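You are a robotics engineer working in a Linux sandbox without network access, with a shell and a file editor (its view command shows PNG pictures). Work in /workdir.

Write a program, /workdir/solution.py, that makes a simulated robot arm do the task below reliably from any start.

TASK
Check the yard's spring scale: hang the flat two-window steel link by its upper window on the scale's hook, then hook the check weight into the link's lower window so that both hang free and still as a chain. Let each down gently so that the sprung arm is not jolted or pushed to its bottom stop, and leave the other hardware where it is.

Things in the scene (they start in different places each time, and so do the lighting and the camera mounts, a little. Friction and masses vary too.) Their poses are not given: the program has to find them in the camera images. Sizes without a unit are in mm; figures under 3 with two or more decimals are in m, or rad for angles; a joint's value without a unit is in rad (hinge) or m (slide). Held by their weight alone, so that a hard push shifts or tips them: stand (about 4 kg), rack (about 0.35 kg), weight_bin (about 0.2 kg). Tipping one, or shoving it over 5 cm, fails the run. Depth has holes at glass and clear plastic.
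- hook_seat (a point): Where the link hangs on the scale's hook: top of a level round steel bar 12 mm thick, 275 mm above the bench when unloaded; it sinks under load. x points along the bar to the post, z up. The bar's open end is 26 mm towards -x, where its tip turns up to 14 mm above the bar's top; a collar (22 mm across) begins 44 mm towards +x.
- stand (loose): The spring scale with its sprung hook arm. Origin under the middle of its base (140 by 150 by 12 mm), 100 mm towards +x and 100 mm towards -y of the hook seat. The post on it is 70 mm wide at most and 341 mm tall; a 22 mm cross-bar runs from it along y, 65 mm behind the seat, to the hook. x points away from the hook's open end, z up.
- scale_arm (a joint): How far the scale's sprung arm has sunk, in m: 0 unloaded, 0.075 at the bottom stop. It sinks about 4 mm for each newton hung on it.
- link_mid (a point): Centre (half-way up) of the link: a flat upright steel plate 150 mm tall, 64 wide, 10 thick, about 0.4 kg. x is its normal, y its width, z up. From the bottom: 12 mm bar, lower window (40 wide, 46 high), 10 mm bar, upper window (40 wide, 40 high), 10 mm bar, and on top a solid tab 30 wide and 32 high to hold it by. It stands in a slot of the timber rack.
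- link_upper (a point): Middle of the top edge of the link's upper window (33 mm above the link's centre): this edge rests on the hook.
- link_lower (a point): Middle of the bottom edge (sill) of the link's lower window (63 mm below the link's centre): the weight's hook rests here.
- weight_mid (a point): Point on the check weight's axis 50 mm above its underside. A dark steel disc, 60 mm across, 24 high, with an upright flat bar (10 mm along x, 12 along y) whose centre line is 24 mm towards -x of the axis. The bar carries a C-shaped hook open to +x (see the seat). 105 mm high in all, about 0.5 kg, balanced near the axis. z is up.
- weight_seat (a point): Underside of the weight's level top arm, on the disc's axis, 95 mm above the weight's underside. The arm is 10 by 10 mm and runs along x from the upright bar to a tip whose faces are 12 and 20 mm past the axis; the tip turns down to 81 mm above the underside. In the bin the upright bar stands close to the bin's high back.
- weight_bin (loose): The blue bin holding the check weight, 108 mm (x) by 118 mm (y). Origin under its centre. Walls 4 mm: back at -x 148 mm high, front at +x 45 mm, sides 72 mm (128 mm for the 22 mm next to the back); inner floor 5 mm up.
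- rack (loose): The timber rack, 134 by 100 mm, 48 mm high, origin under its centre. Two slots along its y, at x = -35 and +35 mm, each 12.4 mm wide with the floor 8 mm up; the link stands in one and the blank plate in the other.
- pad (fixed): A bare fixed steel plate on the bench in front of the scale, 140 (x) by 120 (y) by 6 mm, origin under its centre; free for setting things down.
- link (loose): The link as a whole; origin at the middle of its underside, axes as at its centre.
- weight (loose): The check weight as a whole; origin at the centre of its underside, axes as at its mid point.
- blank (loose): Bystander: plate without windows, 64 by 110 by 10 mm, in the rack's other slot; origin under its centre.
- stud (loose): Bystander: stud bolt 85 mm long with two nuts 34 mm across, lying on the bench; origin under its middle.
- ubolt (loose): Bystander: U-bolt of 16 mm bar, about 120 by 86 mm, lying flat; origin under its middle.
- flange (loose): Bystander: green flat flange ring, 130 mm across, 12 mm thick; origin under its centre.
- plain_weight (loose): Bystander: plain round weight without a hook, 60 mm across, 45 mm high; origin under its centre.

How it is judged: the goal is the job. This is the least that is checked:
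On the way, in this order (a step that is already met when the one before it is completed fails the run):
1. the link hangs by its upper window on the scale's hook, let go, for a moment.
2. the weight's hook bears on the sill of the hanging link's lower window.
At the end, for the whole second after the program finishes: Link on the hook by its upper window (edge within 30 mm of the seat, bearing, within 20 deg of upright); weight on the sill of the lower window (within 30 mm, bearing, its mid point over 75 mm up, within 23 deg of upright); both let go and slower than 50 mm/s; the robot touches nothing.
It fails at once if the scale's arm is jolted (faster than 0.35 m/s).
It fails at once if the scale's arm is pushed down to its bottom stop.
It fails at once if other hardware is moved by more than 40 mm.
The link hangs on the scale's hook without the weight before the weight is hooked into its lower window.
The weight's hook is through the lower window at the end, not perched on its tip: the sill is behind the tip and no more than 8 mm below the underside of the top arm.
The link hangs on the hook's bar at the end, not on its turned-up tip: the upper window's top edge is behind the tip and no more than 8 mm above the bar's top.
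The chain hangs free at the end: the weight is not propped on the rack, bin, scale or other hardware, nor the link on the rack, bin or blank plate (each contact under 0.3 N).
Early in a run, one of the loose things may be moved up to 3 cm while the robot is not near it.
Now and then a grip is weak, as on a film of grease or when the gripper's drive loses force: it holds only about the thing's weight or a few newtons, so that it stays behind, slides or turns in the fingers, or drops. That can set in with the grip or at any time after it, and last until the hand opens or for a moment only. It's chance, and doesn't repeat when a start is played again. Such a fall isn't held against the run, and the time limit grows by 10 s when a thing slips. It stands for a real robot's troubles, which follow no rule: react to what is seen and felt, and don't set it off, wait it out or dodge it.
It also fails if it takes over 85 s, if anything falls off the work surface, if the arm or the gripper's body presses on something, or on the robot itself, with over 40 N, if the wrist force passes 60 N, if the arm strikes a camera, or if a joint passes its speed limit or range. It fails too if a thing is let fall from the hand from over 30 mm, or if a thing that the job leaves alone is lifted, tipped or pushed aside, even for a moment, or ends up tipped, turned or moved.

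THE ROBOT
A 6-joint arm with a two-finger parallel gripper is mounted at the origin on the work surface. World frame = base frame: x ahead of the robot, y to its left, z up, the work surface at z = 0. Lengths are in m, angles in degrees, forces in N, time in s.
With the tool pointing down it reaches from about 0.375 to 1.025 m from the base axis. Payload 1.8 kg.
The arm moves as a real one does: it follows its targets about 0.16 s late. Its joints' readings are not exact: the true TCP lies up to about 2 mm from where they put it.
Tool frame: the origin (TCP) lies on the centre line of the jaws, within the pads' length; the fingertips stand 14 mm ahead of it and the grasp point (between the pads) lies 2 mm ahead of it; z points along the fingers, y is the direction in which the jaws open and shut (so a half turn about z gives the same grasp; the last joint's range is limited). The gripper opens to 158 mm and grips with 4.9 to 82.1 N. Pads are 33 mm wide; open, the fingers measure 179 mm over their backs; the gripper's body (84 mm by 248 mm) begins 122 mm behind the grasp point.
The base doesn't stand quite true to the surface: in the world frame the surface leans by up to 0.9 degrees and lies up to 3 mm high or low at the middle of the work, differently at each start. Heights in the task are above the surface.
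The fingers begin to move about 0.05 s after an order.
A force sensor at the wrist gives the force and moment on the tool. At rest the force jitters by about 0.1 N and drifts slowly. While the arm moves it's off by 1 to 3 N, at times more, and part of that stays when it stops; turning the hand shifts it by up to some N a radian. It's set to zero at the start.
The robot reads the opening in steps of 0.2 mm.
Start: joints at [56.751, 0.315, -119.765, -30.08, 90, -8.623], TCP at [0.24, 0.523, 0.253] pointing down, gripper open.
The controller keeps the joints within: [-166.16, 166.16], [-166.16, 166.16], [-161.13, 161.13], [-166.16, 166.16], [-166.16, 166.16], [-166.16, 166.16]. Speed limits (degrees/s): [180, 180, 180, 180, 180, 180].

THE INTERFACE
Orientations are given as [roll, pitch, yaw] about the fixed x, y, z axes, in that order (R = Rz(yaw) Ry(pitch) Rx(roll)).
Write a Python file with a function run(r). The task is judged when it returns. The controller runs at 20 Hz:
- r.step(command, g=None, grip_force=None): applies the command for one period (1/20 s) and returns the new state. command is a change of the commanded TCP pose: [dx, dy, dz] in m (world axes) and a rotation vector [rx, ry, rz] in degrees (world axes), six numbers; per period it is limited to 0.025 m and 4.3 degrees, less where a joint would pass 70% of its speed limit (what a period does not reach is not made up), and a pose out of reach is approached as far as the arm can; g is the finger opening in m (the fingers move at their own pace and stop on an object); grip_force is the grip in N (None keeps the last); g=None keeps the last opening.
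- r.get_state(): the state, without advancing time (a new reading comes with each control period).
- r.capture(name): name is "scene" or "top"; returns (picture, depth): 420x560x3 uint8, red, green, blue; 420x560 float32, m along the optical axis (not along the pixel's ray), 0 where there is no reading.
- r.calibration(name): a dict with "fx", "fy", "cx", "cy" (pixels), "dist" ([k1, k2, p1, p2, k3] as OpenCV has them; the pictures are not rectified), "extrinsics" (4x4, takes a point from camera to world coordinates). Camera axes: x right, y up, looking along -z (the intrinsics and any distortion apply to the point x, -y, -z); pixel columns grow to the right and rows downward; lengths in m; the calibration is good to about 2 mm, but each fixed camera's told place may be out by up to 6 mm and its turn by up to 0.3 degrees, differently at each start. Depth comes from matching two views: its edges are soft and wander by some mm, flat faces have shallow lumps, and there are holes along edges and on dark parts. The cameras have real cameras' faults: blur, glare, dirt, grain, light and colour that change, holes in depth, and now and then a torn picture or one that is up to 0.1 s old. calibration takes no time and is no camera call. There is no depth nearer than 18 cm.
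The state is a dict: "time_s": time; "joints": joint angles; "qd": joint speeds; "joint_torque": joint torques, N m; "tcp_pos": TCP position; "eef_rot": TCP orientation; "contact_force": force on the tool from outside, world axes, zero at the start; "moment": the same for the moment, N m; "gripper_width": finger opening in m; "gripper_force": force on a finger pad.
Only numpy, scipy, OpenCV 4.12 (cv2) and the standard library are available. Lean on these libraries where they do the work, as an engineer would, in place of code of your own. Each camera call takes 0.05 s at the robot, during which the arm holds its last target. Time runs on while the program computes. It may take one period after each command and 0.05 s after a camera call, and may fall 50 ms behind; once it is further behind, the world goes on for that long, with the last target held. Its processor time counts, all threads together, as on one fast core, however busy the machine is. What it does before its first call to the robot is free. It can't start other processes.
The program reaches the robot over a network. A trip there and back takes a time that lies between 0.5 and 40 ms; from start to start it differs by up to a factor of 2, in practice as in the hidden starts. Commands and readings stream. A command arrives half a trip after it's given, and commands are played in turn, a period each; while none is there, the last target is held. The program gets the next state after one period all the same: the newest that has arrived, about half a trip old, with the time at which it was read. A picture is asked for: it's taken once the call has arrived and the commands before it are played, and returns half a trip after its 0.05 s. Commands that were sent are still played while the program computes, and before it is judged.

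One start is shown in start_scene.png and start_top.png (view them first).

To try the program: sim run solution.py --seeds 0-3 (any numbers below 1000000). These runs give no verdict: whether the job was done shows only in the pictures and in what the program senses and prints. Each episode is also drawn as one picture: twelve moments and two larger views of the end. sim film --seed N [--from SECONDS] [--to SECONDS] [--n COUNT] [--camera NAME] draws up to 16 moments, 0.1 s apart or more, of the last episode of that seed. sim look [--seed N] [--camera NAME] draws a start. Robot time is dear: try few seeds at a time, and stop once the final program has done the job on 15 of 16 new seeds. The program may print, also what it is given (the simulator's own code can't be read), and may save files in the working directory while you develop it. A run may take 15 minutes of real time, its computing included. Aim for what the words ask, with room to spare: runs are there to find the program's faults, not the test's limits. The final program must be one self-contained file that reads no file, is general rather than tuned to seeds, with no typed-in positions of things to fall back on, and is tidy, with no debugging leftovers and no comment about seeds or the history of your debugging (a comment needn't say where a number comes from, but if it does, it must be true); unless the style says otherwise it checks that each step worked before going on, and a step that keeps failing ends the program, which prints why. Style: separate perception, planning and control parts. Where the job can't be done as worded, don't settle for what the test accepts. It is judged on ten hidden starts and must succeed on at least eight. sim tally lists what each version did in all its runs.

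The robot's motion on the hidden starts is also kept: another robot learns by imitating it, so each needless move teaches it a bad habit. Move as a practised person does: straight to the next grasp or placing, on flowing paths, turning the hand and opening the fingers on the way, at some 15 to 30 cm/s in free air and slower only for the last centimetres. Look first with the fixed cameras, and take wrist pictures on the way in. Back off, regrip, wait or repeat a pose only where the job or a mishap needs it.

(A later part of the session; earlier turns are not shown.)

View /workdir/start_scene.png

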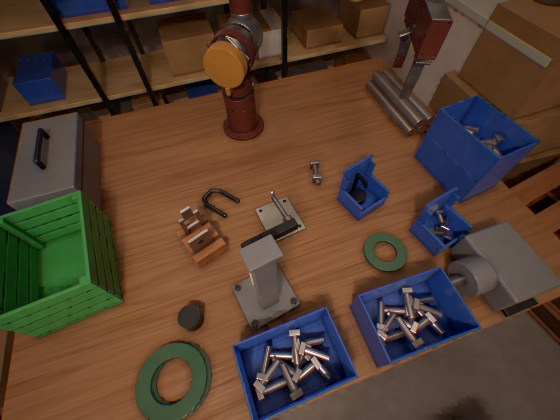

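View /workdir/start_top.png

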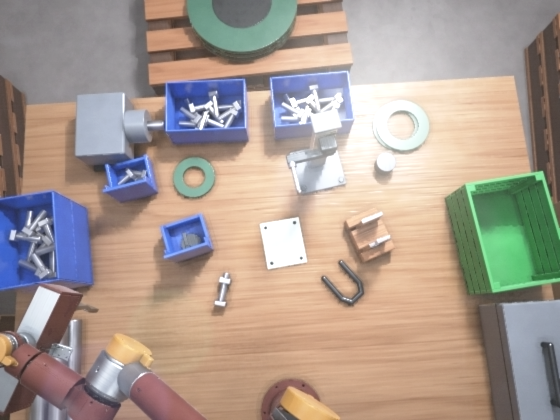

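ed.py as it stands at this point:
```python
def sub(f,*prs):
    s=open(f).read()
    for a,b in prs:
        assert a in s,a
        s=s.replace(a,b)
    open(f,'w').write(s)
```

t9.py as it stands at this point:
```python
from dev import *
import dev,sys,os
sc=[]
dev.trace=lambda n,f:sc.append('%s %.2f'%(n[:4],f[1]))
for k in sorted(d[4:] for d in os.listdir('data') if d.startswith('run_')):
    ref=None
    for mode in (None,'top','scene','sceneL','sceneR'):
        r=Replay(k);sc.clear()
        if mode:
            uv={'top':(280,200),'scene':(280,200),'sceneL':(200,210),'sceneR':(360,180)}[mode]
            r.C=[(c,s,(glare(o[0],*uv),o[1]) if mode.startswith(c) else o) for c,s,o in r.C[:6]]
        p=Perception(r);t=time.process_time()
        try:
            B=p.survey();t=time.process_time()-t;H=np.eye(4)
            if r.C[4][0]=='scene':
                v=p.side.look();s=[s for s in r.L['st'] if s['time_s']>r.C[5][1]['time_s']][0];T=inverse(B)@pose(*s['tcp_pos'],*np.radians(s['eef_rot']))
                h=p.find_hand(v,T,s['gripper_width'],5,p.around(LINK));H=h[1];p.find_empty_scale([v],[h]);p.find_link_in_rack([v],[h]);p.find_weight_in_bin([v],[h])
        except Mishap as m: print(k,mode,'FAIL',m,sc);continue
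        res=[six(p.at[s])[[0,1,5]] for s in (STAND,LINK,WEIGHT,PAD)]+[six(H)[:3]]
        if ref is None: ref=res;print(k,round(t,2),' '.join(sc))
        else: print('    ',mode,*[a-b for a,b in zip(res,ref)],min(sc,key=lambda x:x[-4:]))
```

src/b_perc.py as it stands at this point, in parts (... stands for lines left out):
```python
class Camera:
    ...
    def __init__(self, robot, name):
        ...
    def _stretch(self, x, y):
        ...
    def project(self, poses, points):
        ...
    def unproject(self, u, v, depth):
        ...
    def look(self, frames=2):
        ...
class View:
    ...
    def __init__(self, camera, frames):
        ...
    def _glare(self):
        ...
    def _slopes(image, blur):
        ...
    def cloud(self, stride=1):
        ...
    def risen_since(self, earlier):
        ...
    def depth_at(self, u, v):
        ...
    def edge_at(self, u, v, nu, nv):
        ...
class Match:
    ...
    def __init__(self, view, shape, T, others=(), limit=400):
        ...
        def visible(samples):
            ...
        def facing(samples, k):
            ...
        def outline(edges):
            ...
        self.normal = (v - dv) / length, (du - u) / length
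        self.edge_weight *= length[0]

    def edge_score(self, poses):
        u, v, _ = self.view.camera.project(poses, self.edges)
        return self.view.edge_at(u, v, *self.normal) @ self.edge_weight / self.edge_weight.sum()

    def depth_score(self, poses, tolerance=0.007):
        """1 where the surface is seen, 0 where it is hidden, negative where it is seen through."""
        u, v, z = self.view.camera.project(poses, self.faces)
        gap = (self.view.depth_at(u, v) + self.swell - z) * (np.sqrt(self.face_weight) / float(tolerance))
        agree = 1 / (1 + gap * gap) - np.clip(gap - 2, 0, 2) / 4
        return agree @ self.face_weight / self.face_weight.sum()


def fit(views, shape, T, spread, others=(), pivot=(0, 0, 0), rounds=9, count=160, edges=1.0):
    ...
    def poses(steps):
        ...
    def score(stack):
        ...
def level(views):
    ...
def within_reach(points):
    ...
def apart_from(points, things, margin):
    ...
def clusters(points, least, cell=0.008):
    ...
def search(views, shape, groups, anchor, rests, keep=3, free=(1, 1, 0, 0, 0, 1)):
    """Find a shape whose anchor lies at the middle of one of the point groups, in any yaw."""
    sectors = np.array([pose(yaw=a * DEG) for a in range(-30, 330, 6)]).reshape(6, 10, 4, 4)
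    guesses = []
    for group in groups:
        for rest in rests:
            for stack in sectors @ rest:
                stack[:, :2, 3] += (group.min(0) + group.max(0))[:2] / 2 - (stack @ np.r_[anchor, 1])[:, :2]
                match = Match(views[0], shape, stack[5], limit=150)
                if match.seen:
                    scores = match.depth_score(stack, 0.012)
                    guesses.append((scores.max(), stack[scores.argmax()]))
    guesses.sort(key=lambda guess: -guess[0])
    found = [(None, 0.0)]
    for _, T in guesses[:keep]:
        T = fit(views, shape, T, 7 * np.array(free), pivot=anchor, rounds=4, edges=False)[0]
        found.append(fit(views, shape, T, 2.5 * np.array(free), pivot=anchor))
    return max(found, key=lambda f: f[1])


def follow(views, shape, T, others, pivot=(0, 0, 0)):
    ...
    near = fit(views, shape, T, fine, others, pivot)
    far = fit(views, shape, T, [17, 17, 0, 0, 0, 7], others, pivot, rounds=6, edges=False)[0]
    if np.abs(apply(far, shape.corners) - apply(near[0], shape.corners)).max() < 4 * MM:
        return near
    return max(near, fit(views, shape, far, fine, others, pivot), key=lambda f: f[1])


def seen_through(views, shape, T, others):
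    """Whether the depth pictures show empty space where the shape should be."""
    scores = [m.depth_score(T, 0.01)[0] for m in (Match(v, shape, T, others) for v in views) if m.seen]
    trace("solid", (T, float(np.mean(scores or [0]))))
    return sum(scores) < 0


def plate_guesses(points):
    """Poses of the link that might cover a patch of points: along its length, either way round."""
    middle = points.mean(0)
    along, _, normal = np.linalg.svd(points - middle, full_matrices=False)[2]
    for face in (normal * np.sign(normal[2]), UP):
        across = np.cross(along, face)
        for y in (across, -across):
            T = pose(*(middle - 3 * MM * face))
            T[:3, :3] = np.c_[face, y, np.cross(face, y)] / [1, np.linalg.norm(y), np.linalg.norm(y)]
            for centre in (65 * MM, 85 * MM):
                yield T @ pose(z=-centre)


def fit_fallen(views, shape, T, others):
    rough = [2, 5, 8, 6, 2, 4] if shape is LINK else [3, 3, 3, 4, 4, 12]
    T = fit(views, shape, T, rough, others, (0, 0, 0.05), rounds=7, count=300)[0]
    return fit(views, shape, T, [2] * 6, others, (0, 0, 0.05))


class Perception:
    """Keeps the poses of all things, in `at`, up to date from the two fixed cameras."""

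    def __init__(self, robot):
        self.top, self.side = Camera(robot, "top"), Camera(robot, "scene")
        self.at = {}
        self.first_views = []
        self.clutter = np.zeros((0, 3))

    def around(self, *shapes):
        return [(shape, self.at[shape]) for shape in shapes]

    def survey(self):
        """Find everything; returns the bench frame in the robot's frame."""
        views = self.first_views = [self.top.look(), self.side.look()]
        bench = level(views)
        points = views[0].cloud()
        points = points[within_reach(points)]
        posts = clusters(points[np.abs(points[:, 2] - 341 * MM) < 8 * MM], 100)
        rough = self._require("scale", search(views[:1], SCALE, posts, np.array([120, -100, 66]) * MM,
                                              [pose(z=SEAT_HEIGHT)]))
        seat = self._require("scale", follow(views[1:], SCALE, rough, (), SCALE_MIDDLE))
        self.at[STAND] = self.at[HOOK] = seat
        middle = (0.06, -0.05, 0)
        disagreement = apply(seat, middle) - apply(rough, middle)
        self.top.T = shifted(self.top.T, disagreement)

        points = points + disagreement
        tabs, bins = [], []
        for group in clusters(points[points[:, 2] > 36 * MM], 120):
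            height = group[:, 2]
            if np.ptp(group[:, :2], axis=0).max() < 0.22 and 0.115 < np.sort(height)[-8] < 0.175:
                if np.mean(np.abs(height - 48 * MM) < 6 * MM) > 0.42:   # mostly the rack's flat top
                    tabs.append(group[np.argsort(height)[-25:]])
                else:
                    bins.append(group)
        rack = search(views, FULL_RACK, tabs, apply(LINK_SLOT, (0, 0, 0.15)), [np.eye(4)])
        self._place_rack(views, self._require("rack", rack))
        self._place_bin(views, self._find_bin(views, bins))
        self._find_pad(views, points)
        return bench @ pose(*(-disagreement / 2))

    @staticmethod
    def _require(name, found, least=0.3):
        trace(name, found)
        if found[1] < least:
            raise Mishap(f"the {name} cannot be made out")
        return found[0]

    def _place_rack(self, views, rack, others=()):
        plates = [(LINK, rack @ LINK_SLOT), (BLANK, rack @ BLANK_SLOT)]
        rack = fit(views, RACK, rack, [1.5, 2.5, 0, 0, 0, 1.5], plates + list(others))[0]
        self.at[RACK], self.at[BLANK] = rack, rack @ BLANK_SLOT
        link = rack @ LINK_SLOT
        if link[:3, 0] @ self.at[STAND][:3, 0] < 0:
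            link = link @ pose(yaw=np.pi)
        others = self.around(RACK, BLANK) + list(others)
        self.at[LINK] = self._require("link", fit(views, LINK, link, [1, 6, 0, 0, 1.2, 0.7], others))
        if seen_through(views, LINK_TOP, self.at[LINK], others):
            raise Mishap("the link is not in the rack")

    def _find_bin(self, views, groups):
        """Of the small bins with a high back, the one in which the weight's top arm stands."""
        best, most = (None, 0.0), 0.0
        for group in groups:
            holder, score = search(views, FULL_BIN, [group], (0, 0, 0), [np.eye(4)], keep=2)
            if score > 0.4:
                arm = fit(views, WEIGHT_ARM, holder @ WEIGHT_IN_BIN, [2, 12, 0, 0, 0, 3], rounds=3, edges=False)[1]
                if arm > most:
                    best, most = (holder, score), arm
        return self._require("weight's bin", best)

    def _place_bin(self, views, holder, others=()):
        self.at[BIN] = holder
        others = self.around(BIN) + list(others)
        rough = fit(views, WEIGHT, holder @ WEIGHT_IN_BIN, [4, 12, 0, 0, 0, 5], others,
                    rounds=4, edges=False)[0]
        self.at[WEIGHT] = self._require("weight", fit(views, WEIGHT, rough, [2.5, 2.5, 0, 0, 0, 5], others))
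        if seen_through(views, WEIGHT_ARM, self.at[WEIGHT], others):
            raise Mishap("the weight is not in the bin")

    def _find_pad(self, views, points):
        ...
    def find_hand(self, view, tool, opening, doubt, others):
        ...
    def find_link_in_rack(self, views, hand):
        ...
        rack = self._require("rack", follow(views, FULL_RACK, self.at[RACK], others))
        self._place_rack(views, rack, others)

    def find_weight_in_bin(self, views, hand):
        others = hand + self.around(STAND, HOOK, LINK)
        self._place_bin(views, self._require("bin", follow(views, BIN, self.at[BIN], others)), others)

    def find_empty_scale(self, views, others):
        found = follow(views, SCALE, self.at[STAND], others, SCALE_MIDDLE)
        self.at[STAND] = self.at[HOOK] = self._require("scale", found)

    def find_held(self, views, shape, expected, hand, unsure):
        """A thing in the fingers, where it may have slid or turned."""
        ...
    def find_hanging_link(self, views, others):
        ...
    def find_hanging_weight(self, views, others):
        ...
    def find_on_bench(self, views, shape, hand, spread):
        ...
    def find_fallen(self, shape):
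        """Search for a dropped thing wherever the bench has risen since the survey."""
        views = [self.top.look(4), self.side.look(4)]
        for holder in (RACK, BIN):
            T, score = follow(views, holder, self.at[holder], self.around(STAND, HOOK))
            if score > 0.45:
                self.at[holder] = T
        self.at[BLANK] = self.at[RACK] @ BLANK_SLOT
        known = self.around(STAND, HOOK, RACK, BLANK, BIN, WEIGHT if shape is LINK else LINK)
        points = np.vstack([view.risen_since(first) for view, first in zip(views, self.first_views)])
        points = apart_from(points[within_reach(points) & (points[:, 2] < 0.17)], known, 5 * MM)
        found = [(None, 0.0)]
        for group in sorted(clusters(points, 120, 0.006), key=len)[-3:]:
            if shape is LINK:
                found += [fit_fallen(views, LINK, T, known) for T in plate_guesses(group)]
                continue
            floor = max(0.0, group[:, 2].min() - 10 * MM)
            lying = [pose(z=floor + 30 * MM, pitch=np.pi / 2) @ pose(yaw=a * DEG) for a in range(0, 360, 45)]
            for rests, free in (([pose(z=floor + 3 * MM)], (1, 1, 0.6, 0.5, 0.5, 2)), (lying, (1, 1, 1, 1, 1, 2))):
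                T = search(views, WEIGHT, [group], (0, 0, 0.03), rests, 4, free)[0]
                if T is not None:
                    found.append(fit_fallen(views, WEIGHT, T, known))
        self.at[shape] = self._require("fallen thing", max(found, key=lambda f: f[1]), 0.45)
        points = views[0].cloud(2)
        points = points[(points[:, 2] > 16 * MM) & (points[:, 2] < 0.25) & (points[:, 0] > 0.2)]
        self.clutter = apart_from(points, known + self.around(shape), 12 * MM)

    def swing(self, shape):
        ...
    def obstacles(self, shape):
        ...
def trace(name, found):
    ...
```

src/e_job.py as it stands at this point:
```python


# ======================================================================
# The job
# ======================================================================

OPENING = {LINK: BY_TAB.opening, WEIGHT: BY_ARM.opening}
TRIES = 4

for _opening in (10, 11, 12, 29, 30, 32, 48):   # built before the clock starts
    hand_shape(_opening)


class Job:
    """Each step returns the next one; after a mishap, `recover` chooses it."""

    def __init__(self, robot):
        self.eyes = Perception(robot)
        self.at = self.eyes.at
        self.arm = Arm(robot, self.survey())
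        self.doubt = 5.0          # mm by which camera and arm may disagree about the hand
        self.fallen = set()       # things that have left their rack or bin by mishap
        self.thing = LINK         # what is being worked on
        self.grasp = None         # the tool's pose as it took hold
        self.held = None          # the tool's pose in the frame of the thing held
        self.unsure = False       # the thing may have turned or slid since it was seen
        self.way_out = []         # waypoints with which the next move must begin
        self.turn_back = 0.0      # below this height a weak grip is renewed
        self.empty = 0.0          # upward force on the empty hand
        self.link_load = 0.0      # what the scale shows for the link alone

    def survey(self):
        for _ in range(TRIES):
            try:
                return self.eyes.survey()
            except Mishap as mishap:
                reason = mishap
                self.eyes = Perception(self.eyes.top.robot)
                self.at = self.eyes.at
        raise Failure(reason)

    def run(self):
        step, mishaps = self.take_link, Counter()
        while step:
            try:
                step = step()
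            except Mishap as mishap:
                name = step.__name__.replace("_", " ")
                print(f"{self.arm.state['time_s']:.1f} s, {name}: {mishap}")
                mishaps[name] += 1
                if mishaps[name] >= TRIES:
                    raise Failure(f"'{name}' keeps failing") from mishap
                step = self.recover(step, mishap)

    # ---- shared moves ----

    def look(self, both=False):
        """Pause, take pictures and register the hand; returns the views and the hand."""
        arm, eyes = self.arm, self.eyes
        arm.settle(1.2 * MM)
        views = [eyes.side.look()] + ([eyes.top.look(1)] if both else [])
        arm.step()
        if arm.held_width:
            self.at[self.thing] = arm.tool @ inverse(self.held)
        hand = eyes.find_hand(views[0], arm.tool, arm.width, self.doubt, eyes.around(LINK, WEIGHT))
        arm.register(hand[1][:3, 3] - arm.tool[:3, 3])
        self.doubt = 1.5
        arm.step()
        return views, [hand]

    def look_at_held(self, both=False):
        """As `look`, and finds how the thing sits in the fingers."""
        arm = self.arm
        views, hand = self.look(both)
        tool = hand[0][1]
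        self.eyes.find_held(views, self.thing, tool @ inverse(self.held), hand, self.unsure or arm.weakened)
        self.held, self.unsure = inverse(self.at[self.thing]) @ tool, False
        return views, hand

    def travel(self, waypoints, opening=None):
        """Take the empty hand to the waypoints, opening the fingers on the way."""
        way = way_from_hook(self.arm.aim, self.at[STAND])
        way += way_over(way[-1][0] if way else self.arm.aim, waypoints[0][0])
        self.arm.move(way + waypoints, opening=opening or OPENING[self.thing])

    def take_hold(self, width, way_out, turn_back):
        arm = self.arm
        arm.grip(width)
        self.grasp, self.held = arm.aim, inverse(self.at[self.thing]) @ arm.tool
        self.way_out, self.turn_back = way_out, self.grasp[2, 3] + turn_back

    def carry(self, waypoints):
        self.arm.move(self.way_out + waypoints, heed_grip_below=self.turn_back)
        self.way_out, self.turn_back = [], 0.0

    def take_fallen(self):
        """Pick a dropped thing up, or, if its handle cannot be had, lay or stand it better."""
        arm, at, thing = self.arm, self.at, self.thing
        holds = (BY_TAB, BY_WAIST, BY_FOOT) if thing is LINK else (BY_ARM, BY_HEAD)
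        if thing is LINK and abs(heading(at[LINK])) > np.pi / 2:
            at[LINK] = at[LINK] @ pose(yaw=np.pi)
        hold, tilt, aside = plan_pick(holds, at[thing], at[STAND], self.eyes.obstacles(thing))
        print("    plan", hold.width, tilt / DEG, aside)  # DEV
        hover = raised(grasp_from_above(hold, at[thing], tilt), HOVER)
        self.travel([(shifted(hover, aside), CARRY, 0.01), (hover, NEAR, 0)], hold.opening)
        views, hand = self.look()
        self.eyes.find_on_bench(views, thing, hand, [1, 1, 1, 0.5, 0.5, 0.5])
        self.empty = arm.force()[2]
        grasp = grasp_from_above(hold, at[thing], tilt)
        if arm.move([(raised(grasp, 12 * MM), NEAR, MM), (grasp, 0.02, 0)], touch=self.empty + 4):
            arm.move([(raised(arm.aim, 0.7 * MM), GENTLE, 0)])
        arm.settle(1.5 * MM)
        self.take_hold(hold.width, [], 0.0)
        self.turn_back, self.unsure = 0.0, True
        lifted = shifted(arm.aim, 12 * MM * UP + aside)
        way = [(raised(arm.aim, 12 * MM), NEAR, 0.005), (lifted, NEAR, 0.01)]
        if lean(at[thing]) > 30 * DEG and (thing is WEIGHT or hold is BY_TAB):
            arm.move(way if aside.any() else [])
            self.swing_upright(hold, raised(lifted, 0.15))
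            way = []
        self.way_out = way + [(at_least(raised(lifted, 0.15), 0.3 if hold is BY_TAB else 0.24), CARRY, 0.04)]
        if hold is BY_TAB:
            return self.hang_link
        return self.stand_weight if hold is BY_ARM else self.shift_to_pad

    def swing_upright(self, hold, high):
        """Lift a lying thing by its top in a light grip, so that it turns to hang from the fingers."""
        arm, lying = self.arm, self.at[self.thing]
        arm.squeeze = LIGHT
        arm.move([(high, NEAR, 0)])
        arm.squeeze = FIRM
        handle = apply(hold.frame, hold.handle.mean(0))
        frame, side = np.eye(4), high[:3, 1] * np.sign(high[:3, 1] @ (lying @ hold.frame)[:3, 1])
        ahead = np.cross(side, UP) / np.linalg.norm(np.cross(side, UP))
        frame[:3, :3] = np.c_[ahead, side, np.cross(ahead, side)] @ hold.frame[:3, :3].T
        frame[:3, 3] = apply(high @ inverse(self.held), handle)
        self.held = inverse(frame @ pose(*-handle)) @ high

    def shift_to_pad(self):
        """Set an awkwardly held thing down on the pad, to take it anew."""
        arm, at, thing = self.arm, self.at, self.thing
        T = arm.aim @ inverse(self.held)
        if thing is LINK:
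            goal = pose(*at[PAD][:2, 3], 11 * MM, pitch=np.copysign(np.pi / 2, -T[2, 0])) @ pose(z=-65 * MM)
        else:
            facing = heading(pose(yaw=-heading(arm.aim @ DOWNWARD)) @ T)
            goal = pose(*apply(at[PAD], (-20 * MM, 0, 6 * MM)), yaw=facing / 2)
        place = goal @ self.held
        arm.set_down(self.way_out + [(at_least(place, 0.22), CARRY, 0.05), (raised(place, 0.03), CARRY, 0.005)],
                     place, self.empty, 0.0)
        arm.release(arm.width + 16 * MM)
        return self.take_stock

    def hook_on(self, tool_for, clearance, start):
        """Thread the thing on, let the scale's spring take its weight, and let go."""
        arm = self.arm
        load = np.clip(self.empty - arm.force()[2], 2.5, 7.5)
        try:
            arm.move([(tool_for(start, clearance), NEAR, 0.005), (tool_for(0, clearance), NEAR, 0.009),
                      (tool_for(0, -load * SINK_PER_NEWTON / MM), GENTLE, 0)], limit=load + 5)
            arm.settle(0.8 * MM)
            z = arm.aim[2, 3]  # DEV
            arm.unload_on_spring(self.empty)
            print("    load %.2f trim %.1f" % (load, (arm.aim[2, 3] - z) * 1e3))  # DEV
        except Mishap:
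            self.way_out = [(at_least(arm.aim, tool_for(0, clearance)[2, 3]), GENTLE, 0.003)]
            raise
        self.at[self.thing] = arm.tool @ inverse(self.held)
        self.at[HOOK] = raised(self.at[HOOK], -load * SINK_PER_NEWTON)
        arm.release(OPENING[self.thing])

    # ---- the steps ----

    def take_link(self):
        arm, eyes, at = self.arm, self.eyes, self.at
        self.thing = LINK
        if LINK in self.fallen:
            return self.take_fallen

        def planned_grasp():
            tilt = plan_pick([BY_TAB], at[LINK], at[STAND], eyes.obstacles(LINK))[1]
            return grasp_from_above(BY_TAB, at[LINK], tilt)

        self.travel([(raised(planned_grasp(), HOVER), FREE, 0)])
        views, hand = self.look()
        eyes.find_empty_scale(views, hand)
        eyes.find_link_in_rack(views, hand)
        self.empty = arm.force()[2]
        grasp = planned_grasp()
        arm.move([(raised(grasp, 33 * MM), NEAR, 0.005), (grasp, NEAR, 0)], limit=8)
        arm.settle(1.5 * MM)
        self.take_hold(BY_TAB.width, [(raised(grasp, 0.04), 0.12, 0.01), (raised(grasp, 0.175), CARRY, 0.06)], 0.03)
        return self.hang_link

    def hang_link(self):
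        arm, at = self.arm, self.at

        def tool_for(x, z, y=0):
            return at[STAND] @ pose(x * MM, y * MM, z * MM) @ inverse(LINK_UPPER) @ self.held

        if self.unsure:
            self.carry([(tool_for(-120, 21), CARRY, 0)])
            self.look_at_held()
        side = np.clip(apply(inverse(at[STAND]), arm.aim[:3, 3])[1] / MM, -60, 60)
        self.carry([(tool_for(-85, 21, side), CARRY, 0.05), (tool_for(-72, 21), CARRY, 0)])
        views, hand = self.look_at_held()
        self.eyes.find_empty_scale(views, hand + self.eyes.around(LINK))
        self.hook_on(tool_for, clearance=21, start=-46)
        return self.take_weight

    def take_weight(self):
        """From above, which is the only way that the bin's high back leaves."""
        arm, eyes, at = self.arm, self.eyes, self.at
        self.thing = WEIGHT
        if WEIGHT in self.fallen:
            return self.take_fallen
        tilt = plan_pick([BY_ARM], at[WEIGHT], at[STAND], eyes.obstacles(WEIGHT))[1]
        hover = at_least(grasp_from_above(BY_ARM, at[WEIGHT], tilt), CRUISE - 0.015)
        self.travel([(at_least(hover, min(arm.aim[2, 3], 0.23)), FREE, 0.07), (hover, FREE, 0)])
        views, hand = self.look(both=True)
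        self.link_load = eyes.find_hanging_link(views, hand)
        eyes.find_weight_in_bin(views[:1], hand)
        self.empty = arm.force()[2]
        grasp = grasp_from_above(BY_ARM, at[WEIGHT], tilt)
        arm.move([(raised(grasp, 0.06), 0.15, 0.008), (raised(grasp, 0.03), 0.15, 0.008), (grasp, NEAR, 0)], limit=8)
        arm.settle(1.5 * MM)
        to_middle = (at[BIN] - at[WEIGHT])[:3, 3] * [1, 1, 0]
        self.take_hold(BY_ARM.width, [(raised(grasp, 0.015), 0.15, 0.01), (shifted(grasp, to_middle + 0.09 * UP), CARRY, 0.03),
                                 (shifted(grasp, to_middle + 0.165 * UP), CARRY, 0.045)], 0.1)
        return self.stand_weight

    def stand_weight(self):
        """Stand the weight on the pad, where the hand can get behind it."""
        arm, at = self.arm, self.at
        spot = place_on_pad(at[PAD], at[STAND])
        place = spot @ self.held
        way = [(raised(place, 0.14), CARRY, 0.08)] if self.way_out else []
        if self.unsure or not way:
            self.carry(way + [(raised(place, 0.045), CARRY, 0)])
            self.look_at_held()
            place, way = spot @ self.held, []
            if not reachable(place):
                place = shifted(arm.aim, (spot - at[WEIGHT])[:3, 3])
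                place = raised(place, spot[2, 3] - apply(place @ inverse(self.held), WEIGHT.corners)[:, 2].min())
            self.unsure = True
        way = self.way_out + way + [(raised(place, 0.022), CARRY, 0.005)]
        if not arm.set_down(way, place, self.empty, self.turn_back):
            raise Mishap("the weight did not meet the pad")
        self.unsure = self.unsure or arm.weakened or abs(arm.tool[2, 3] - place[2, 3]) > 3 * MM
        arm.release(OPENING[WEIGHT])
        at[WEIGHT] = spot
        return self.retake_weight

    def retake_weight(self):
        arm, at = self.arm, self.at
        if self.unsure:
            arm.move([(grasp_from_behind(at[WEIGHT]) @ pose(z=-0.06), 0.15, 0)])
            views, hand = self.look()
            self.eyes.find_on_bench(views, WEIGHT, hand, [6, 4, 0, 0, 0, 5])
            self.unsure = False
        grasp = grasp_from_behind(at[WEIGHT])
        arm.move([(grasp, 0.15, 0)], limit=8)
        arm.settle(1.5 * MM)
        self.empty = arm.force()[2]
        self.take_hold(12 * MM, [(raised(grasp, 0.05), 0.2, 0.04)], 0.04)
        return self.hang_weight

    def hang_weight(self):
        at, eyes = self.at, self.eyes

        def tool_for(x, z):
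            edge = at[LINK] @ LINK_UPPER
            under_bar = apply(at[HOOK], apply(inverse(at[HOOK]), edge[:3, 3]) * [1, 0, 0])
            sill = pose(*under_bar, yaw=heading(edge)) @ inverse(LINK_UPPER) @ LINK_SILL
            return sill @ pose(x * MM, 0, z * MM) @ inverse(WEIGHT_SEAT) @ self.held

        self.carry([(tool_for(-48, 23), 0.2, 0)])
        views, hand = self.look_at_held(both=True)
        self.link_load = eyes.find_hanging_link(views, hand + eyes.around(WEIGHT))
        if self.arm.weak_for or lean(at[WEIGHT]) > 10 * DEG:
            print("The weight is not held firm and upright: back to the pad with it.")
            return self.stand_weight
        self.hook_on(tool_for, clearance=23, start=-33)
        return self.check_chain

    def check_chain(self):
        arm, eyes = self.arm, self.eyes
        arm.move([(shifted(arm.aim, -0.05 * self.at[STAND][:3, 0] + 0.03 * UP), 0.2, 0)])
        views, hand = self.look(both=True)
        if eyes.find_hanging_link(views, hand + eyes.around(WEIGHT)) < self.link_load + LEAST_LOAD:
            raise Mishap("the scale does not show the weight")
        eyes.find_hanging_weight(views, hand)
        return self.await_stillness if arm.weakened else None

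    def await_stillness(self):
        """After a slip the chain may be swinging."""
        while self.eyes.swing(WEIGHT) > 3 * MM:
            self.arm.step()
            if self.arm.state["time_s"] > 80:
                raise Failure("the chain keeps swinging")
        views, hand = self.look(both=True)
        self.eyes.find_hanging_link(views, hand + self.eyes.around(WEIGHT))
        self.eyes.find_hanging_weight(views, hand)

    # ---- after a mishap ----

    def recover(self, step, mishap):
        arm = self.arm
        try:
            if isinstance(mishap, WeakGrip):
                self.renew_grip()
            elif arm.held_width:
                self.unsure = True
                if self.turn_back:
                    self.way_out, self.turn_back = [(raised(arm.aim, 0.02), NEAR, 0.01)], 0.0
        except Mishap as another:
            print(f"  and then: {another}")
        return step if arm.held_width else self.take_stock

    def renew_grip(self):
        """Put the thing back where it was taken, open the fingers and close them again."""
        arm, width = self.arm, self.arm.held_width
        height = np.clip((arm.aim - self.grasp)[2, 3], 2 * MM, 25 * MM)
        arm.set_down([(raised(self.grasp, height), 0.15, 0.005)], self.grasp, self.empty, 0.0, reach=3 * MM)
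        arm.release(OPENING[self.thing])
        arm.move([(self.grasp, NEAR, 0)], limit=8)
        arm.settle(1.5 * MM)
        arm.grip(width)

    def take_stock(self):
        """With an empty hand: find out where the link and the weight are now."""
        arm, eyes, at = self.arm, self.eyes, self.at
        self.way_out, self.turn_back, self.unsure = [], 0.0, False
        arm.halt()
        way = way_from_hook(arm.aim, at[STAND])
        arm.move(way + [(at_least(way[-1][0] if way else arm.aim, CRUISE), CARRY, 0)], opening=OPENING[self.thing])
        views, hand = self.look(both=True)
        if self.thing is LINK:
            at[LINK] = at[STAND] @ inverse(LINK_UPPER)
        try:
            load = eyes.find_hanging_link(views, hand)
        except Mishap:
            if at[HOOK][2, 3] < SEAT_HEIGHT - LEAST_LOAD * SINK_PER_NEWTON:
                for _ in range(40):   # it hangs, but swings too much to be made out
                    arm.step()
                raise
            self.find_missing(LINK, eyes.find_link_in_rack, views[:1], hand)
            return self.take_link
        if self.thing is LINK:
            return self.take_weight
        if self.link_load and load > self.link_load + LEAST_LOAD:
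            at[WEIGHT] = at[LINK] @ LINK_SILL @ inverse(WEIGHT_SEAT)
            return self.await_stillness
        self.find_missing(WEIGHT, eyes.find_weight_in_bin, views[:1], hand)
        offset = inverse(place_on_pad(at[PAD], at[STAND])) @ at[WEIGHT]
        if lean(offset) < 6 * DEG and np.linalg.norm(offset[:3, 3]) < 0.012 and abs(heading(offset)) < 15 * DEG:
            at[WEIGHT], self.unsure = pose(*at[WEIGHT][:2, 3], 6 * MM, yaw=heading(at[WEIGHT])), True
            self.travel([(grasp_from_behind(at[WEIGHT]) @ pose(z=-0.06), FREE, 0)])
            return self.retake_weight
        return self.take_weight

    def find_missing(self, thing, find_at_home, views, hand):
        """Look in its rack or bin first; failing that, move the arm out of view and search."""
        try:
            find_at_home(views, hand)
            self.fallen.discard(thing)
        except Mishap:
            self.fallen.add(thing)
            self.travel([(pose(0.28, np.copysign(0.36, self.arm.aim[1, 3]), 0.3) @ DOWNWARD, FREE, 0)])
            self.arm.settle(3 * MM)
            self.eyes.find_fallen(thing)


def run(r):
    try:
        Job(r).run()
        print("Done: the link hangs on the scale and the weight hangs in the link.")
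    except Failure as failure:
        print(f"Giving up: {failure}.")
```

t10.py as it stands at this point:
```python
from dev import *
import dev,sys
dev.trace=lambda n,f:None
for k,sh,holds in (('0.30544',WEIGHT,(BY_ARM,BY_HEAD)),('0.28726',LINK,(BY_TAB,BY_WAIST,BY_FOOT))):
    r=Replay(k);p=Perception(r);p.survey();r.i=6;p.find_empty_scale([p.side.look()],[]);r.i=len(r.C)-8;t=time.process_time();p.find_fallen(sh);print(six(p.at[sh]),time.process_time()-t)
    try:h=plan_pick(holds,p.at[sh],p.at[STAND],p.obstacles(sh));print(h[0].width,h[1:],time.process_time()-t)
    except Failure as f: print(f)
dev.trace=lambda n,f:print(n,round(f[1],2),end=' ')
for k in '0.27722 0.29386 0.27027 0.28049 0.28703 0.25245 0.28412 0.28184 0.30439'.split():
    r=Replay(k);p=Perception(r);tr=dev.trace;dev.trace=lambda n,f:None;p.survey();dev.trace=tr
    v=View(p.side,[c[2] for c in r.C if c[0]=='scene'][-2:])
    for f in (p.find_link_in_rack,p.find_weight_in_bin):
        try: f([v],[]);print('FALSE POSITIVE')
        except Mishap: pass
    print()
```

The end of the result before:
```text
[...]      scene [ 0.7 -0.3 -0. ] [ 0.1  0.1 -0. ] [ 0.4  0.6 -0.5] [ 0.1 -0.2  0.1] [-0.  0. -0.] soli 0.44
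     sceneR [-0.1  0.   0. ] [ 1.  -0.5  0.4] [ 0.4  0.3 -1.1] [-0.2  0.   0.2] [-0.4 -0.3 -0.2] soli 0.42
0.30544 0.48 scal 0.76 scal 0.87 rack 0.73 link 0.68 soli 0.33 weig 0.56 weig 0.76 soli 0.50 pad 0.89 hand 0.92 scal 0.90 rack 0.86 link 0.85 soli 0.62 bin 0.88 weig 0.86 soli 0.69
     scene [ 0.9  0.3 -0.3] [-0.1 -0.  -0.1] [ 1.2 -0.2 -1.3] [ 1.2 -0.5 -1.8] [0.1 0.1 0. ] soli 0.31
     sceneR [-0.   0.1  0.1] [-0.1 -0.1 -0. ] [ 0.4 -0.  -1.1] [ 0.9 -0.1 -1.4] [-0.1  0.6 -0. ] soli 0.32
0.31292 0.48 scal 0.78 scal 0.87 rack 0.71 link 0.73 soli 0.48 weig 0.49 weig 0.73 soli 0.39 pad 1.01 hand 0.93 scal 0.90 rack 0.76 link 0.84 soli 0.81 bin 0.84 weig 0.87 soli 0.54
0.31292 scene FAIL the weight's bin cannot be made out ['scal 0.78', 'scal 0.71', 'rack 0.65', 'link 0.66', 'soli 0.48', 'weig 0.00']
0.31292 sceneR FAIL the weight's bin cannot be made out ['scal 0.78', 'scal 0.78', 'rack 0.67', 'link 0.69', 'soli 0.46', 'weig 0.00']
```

```bash
cd /workdir; python3 - <<'E'
from ed import sub
sub('src/b_perc.py',
("bins.append(group)","bins.append(group[height > 0.114])"),
("""            holder, score = search(views, FULL_BIN, [group], (0, 0, 0), [np.eye(4)], keep=2)
""","""            holder, score = search(views, FULL_BIN, [group], (-44 * MM, 0, 0), [np.eye(4)], keep=2)
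            if 0 < score < 0.65:
                holder, score = follow(views, FULL_BIN, holder, ())
"""),("def _find_bin(self, views, groups)","def _find_bin(self, views, backs)"),("        for group in groups:\n            holder","        for group in backs:\n            holder"),
("[group], (0, 0, 0.03), rests, 4,","[group], (0, 0, 0.05), rests, min(6, 3 * len(rests)),"),
("least=0.3):","least=0.25):"),
('''        u, v, z = self.view.camera.project(poses, self.faces)
        gap = (self.view.depth_at(u, v) + self.swell - z) * (''','''        gap = self.gaps(poses) * ('''),
("    def depth_score(",'''    def gaps(self, poses):
        """How far behind the shape's surface the depth readings lie."""
        u, v, z = self.view.camera.project(poses, self.faces)
        return self.view.depth_at(u, v) + self.swell - z

    def depth_score('''),
('''    scores = [m.depth_score(T, 0.01)[0] for m in (Match(v, shape, T, others) for v in views) if m.seen]
    trace("solid", (T, float(np.mean(scores or [0]))))
    return sum(scores) < 0''','''    gaps = np.hstack([[0.0]] + [m.gaps(T)[0] for m in (Match(v, shape, T, others) for v in views) if m.seen])
    trace("solid", (T, float(np.mean(np.abs(gaps) < 12 * MM) - np.mean(gaps > 20 * MM))))
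    return np.sum(gaps > 20 * MM) > np.sum(np.abs(gaps) < 12 * MM)'''),
("                if np.mean(np.abs(height","                trace('frac', (np.eye(4), np.mean(np.abs(height - 48 * MM) < 6 * MM)))\n                if np.mean(np.abs(height"))
E
cat >> t10.py <<'E'
dev.trace=lambda n,f:None
r=Replay('0.28726');p=Perception(r);p.survey();r.i=6;p.find_empty_scale([p.side.look()],[]);r.i=len(r.C)-8;p.find_fallen(LINK);O=p.obstacles(LINK);print(six(p.at[STAND]),six(p.at[RACK]))
for h in (BY_TAB,BY_WAIST,BY_FOOT):
  for t in (-30,-15,0,15,30):
    g=grasp_from_above(h,p.at[LINK],t*DEG);l=apply(inverse(g),O);d=HAND_BULK.distance(l);f=hand_shape(round(h.opening*1e3)).distance(l)
    print(t,six(g@DOWNWARD),reachable(g),round(d.min()*1e3),O[d.argmin()]*1e3,round(f.min()*1e3),O[f.argmin()]*1e3)
E
export OMP_NUM_THREADS=1; python3 t10.py; python3 t9.py | grep -v -E "^   " | cut -c1-210
```

```text
[394.1  22.4  24.6  89.4 -26.9 174.1] 0.5494354720000001
0.049 (np.float64(0.0), array([0., 0., 0.])) 0.5676377459999999
[603.7 -75.2  -1.5 -26.8 -88.  122.5] 0.580227185
the hand has no room to take hold
rack 0.7 link 0.39 solid -0.98 bin 0.91 weight 0.38 solid -0.66 
rack 0.57 link 0.09 bin 0.87 weight 0.16 
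rack 0.7 link 0.25 bin 0.88 weight 0.15 
rack 0.77 link 0.35 solid -0.98 bin 0.81 weight 0.42 solid 0.0 FALSE POSITIVE

rack 0.69 link 0.35 solid -0.98 bin 0.94 weight 0.26 solid -0.61 
rack 0.59 link 0.17 bin 0.85 weight 0.19 
0.25245 0.48 scal 0.87 scal 0.76 frac 0.18 frac 0.54 rack 0.68 link 0.73 soli 0.70 weig 0.75 weig 0.68 soli 0.38 pad 0.96 hand 0.74 scal 0.77 rack 0.61 link 0.66 soli 0.84 bin 0.79 weig 0.69 soli 0.50
0.27027 0.45 scal 0.84 scal 0.96 frac 0.16 frac 0.61 rack 0.78 link 0.76 soli 0.41 weig 0.80 weig 0.78 soli 0.48 pad 0.96 hand 0.88 scal 0.94 rack 0.82 link 0.84 soli 0.62 bin 0.91 weig 0.87 soli 0.70
0.27064 0.52 scal 0.86 scal 0.86 frac 0.17 frac 0.56 rack 0.73 link 0.71 soli 0.61 weig 0.76 weig 0.67 soli 0.15 pad 0.98 hand 0.94 scal 0.86 rack 0.76 link 0.82 soli 0.72 bin 0.84 weig 0.62 soli 0.28
0.27722 0.5 scal 0.80 scal 0.89 frac 0.18 frac 0.61 rack 0.70 link 0.71 soli 0.36 weig 0.69 weig 0.71 soli 0.41 pad 0.94 hand 0.84 scal 0.88 rack 0.78 link 0.80 soli 0.51 bin 0.89 weig 0.85 soli 0.60
0.28049 0.46 scal 0.79 scal 0.89 frac 0.19 frac 0.56 rack 0.78 link 0.81 soli 0.65 weig 0.78 weig 0.77 soli 0.32 pad 1.02 hand 0.85 scal 0.88 rack 0.87 link 0.89 soli 0.62 bin 0.78 weig 0.67 soli 0.55
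0.28108 0.44 scal 0.65 scal 0.92 frac 0.18 frac 0.55 rack 0.69 link 0.73 soli 0.55 weig 0.67 weig 0.59 soli 0.34 pad 0.71
0.28184 None FAIL the weight is not in the bin ['scal 0.85', 'scal 0.91', 'frac 0.59', 'frac 0.20', 'rack 0.76', 'link 0.72', 'soli 0.45', 'weig 0.81', 'weig 0.73', 'soli -0.03']
0.28184 top FAIL the weight is not in the bin ['scal 0.58', 'scal 0.91', 'frac 0.59', 'frac 0.20', 'rack 0.70', 'link 0.66', 'soli 0.46', 'weig 0.71', 'weig 0.62', 'soli -0.08']
0.28184 scene FAIL the weight is not in the bin ['scal 0.85', 'scal 0.72', 'frac 0.59', 'frac 0.20', 'rack 0.65', 'link 0.62', 'soli 0.52', 'weig 0.69', 'weig 0.56', 'soli -0.04']
0.28184 sceneL FAIL the weight is not in the bin ['scal 0.85', 'scal 0.75', 'frac 0.59', 'frac 0.20', 'rack 0.72', 'link 0.69', 'soli 0.48', 'weig 0.67', 'weig 0.57', 'soli -0.02']
0.28184 sceneR FAIL the weight is not in the bin ['scal 0.85', 'scal 0.84', 'frac 0.59', 'frac 0.20', 'rack 0.63', 'link 0.62', 'soli 0.48', 'weig 0.73', 'weig 0.60', 'soli -0.03']
0.28412 None FAIL the weight is not in the bin ['scal 0.73', 'scal 0.94', 'frac 0.59', 'frac 0.22', 'rack 0.74', 'link 0.70', 'soli 0.53', 'weig 0.75', 'weig 0.66', 'soli -0.01']
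0.28412 0.53 scal 0.57 scal 0.94 frac 0.59 frac 0.22 rack 0.54 link 0.49 soli 0.52 weig 0.57 weig 0.57 soli 0.07 pad 0.70 hand 0.81 scal 0.91 rack 0.80 link 0.81 soli 0.68 bin 0.96 weig 0.95 soli 0.68
0.28412 scene FAIL the weight is not in the bin ['scal 0.73', 'scal 0.74', 'frac 0.59', 'frac 0.22', 'rack 0.63', 'link 0.59', 'soli 0.58', 'weig 0.64', 'weig 0.55', 'soli -0.01']
0.28412 sceneL FAIL the weight is not in the bin ['scal 0.73', 'scal 0.84', 'frac 0.59', 'frac 0.22', 'rack 0.70', 'link 0.67', 'soli 0.56', 'weig 0.57', 'weig 0.50', 'soli -0.03']
0.28703 0.47 scal 0.79 scal 0.85 frac 0.54 frac 0.19 rack 0.72 link 0.69 soli 0.31 weig 0.71 weig 0.71 soli 0.25 pad 0.96 hand 0.86 scal 0.85 rack 0.68 link 0.68 soli 0.75 bin 0.86 weig 0.69 soli 0.60
0.28726 0.5 scal 0.81 scal 0.88 frac 0.18 frac 0.55 rack 0.72 link 0.74 soli 0.59 weig 0.75 weig 0.71 soli 0.10 pad 0.97 hand 0.84 scal 0.85 rack 0.68 link 0.76 soli 0.77 bin 0.90 weig 0.76 soli 0.19
0.29386 0.52 scal 0.79 scal 0.82 frac 0.54 frac 0.16 rack 0.66 link 0.71 soli 0.55 weig 0.72 weig 0.61 soli 0.25 pad 0.94 hand 0.88 scal 0.78 rack 0.68 link 0.73 soli 0.80 bin 0.85 weig 0.72 soli 0.42
0.30439 None FAIL the weight is not in the bin ['scal 0.81', 'scal 0.87', 'frac 0.20', 'frac 0.59', 'rack 0.66', 'link 0.61', 'soli 0.52', 'weig 0.76', 'weig 0.75', 'soli -0.09']
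0.30439 top FAIL the weight is not in the bin ['scal 0.62', 'scal 0.87', 'frac 0.20', 'frac 0.59', 'rack 0.58', 'link 0.52', 'soli 0.51', 'weig 0.67', 'weig 0.65', 'soli -0.12']
0.30439 scene FAIL the weight is not in the bin ['scal 0.81', 'scal 0.69', 'frac 0.20', 'frac 0.59', 'rack 0.57', 'link 0.54', 'soli 0.55', 'weig 0.68', 'weig 0.63', 'soli -0.07']
0.30439 sceneL FAIL the weight is not in the bin ['scal 0.81', 'scal 0.76', 'frac 0.20', 'frac 0.59', 'rack 0.57', 'link 0.53', 'soli 0.53', 'weig 0.65', 'weig 0.65', 'soli -0.08']
0.30439 sceneR FAIL the weight is not in the bin ['scal 0.81', 'scal 0.75', 'frac 0.20', 'frac 0.59', 'rack 0.57', 'link 0.58', 'soli 0.50', 'weig 0.70', 'weig 0.66', 'soli -0.07']
0.30544 0.48 scal 0.76 scal 0.87 frac 0.64 frac 0.21 rack 0.73 link 0.68 soli 0.24 weig 0.71 weig 0.79 soli 0.02 pad 0.89 hand 0.92 scal 0.90 rack 0.86 link 0.85 soli 0.55 bin 0.88 weig 0.86 soli 0.57
0.30544 top FAIL the weight is not in the bin ['scal 0.57', 'scal 0.88', 'frac 0.64', 'frac 0.21', 'rack 0.73', 'link 0.65', 'soli 0.19', 'weig 0.65', 'weig 0.76', 'soli -0.05']
0.30544 scene FAIL the weight is not in the bin ['scal 0.76', 'scal 0.75', 'frac 0.64', 'frac 0.21', 'rack 0.62', 'link 0.59', 'soli 0.21', 'weig 0.59', 'weig 0.58', 'soli -0.02']
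0.31292 0.49 scal 0.78 scal 0.87 frac 0.19 frac 0.59 rack 0.71 link 0.73 soli 0.64 weig 0.72 weig 0.76 soli 0.44 pad 1.01 hand 0.93 scal 0.90 rack 0.76 link 0.84 soli 0.79 bin 0.91 weig 0.86 soli 0.43
Traceback (most recent call last):
  File "/workdir/t10.py", line 10, in <module>
    r=Replay(k);p=Perception(r);tr=dev.trace;dev.trace=lambda n,f:None;p.survey();dev.trace=tr
                                                                       ~~~~~~~~^^
  File "src/b_perc.py", line 316, in survey
    self._place_bin(views, self._find_bin(views, bins))
    ~~~~~~~~~~~~~~~^^^^^^^^^^^^^^^^^^^^^^^^^^^^^^^^^^^^
  File "src/b_perc.py", line 359, in _place_bin
    raise Mishap("the weight is not in the bin")
dev.Mishap: the weight is not in the bin
```

```bash
cd /workdir; python3 - <<'E'
from ed import sub
s=open('src/b_perc.py').read()
a=s.index("def seen_through");b=s.index("def plate_guesses");s=s[:a]+s[b:]
a=s.index("    def gaps(");b=s.index("    def depth_score(");s=s[:a]+s[b:]
open('src/b_perc.py','w').write(s)
sub('src/b_perc.py',("        gap = self.gaps(poses) * (","        u, v, z = self.view.camera.project(poses, self.faces)\n        gap = (self.view.depth_at(u, v) + self.swell - z) * ("),
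('''        if seen_through(views, LINK_TOP, self.at[LINK], others):
            raise Mishap("the link is not in the rack")
''',''),('''        if seen_through(views, WEIGHT_ARM, self.at[WEIGHT], others):
            raise Mishap("the weight is not in the bin")
''',''),("                trace('frac', (np.eye(4), np.mean(np.abs(height - 48 * MM) < 6 * MM)))\n",""),("6 * MM) > 0.42","6 * MM) > 0.37"),
("    def find_empty_scale",'''    def is_at_home(self, views, shape, hand):
        """Whether the link stands in its rack, or the weight in its bin."""
        find, top = (self.find_link_in_rack, LINK_TOP) if shape is LINK else (self.find_weight_in_bin, WEIGHT_ARM)
        try:
            find(views, hand)
        except Mishap:
            return False
        match = Match(views[0], top, self.at[shape], hand + self.around(STAND, HOOK, BIN))
        return match.seen and match.depth_score(self.at[shape], 0.01)[0] > 0.2

    def find_empty_scale'''))
s=open('src/e_job.py').read()
a=s.index("    def find_missing");b=s.index("\ndef run(r)")
s=s[:a]+'''    def find_missing(self, thing, views, hand):
        """Look in its rack or bin first; failing that, move the arm out of view and search."""
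        if thing in self.fallen or not self.eyes.is_at_home(views[:1], thing, hand):
            self.fallen.add(thing)
            self.travel([(pose(0.28, np.copysign(0.36, self.arm.aim[1, 3]), 0.3) @ DOWNWARD, FREE, 0)])
            self.arm.settle(3 * MM)
            try:
                self.eyes.find_fallen(thing)
            except Mishap:
                self.fallen.discard(thing)
                raise

'''+s[b:]
s=s.replace("eyes.find_link_in_rack, views[:1], hand)","views, hand)").replace("eyes.find_weight_in_bin, views[:1], hand)","views, hand)")
open('src/e_job.py','w').write(s)
s=open('t10.py').read();a=s.index("dev.trace=lambda n,f:print");b=s.rindex("dev.trace=lambda n,f:None\n");open('t10.py','w').write(s[:a]+s[b:])
E
export OMP_NUM_THREADS=1; python3 t10.py; python3 t9.py | grep -c FAIL
```

```text
[394.1  22.4  24.6  89.4 -26.9 174.1] 0.600876462
0.049 (np.float64(0.0), array([0., 0., 0.])) 0.621711838
[603.7 -75.2  -1.5 -26.8 -88.  122.5] 0.6106433070000001
the hand has no room to take hold
[652.2 -12.2 275.    0.    0.  -11.1] [ 531.3 -255.6    0.     0.     0.  -170.8]
-30 [ 616.8 -210.3   21.6    1.    30.   -83.8] True 1 [ 572.2 -276.9  118. ] -3 [ 588.4 -241.3   48. ]
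-15 [ 615.4 -195.8   23.4    0.9   15.   -84.1] True 5 [ 736.8 -156.3  157.4] -3 [ 583.  -201.5   48. ]
0 [ 617.4 -214.9   15.8    0.9    0.   -84.3] True -5 [ 729.1 -154.7  146.2] -3 [ 583.2 -211.9   48. ]
15 [ 617.1 -212.8   18.8    0.9  -15.   -84.5] True -29 [ 701.7 -135.4  208.9] -17 [ 708.6 -146.1  207.8]
30 [ 617.9 -221.    21.3    1.   -30.   -84.8] True -6 [ 701.7 -135.4  208.9] -4 [ 583.  -201.5   48. ]
-30 [ 610.  -142.2   21.6    1.    30.   -83.8] True -8 [ 567.3 -227.7  117.2] 4 [ 664.1 -142.1    0. ]
-15 [ 609.9 -140.8   18.8    0.9   15.   -84.1] True -22 [ 708.6 -146.1  207.8] -4 [ 729.6 -154.9  160.1]
0 [ 610.5 -146.3   15.8    0.9    0.   -84.3] True -29 [ 701.7 -135.4  208.9] -22 [ 701.7 -135.4  208.9]
15 [ 611.  -151.8   18.8    0.9  -15.   -84.5] True -10 [ 710.2 -104.7  244. ] -8 [ 700.2 -102.2  245.1]
30 [ 610.8 -150.4   21.6    1.   -30.   -84.8] True -19 [666.3 -17.9 200.4] -7 [672.9 -22.4 216.5]
-30 [604.7 -89.   22.1   1.   30.  -83.8] True -22 [ 708.6 -146.1  207.8] -4 [ 729.1 -154.7  146.2]
-15 [604.4 -85.3  18.8   0.9  15.  -84.1] True -23 [ 701.7 -135.4  208.9] -19 [ 701.7 -135.4  208.9]
0 [605.6 -96.6  15.2   0.9   0.  -84.3] True -12 [707.5 -62.  240.6] -8 [ 710.2 -104.7  244. ]
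15 [ 606.6 -107.8   18.8    0.9  -15.   -84.5] True -26 [672.9 -22.4 216.5] -6 [694.3 -25.6 237.7]
30 [ 606.5 -106.8   21.3    1.   -30.   -84.8] True -18 [682.4 -18.3 130.7] -10 [666.3 -17.9 200.4]
0
```

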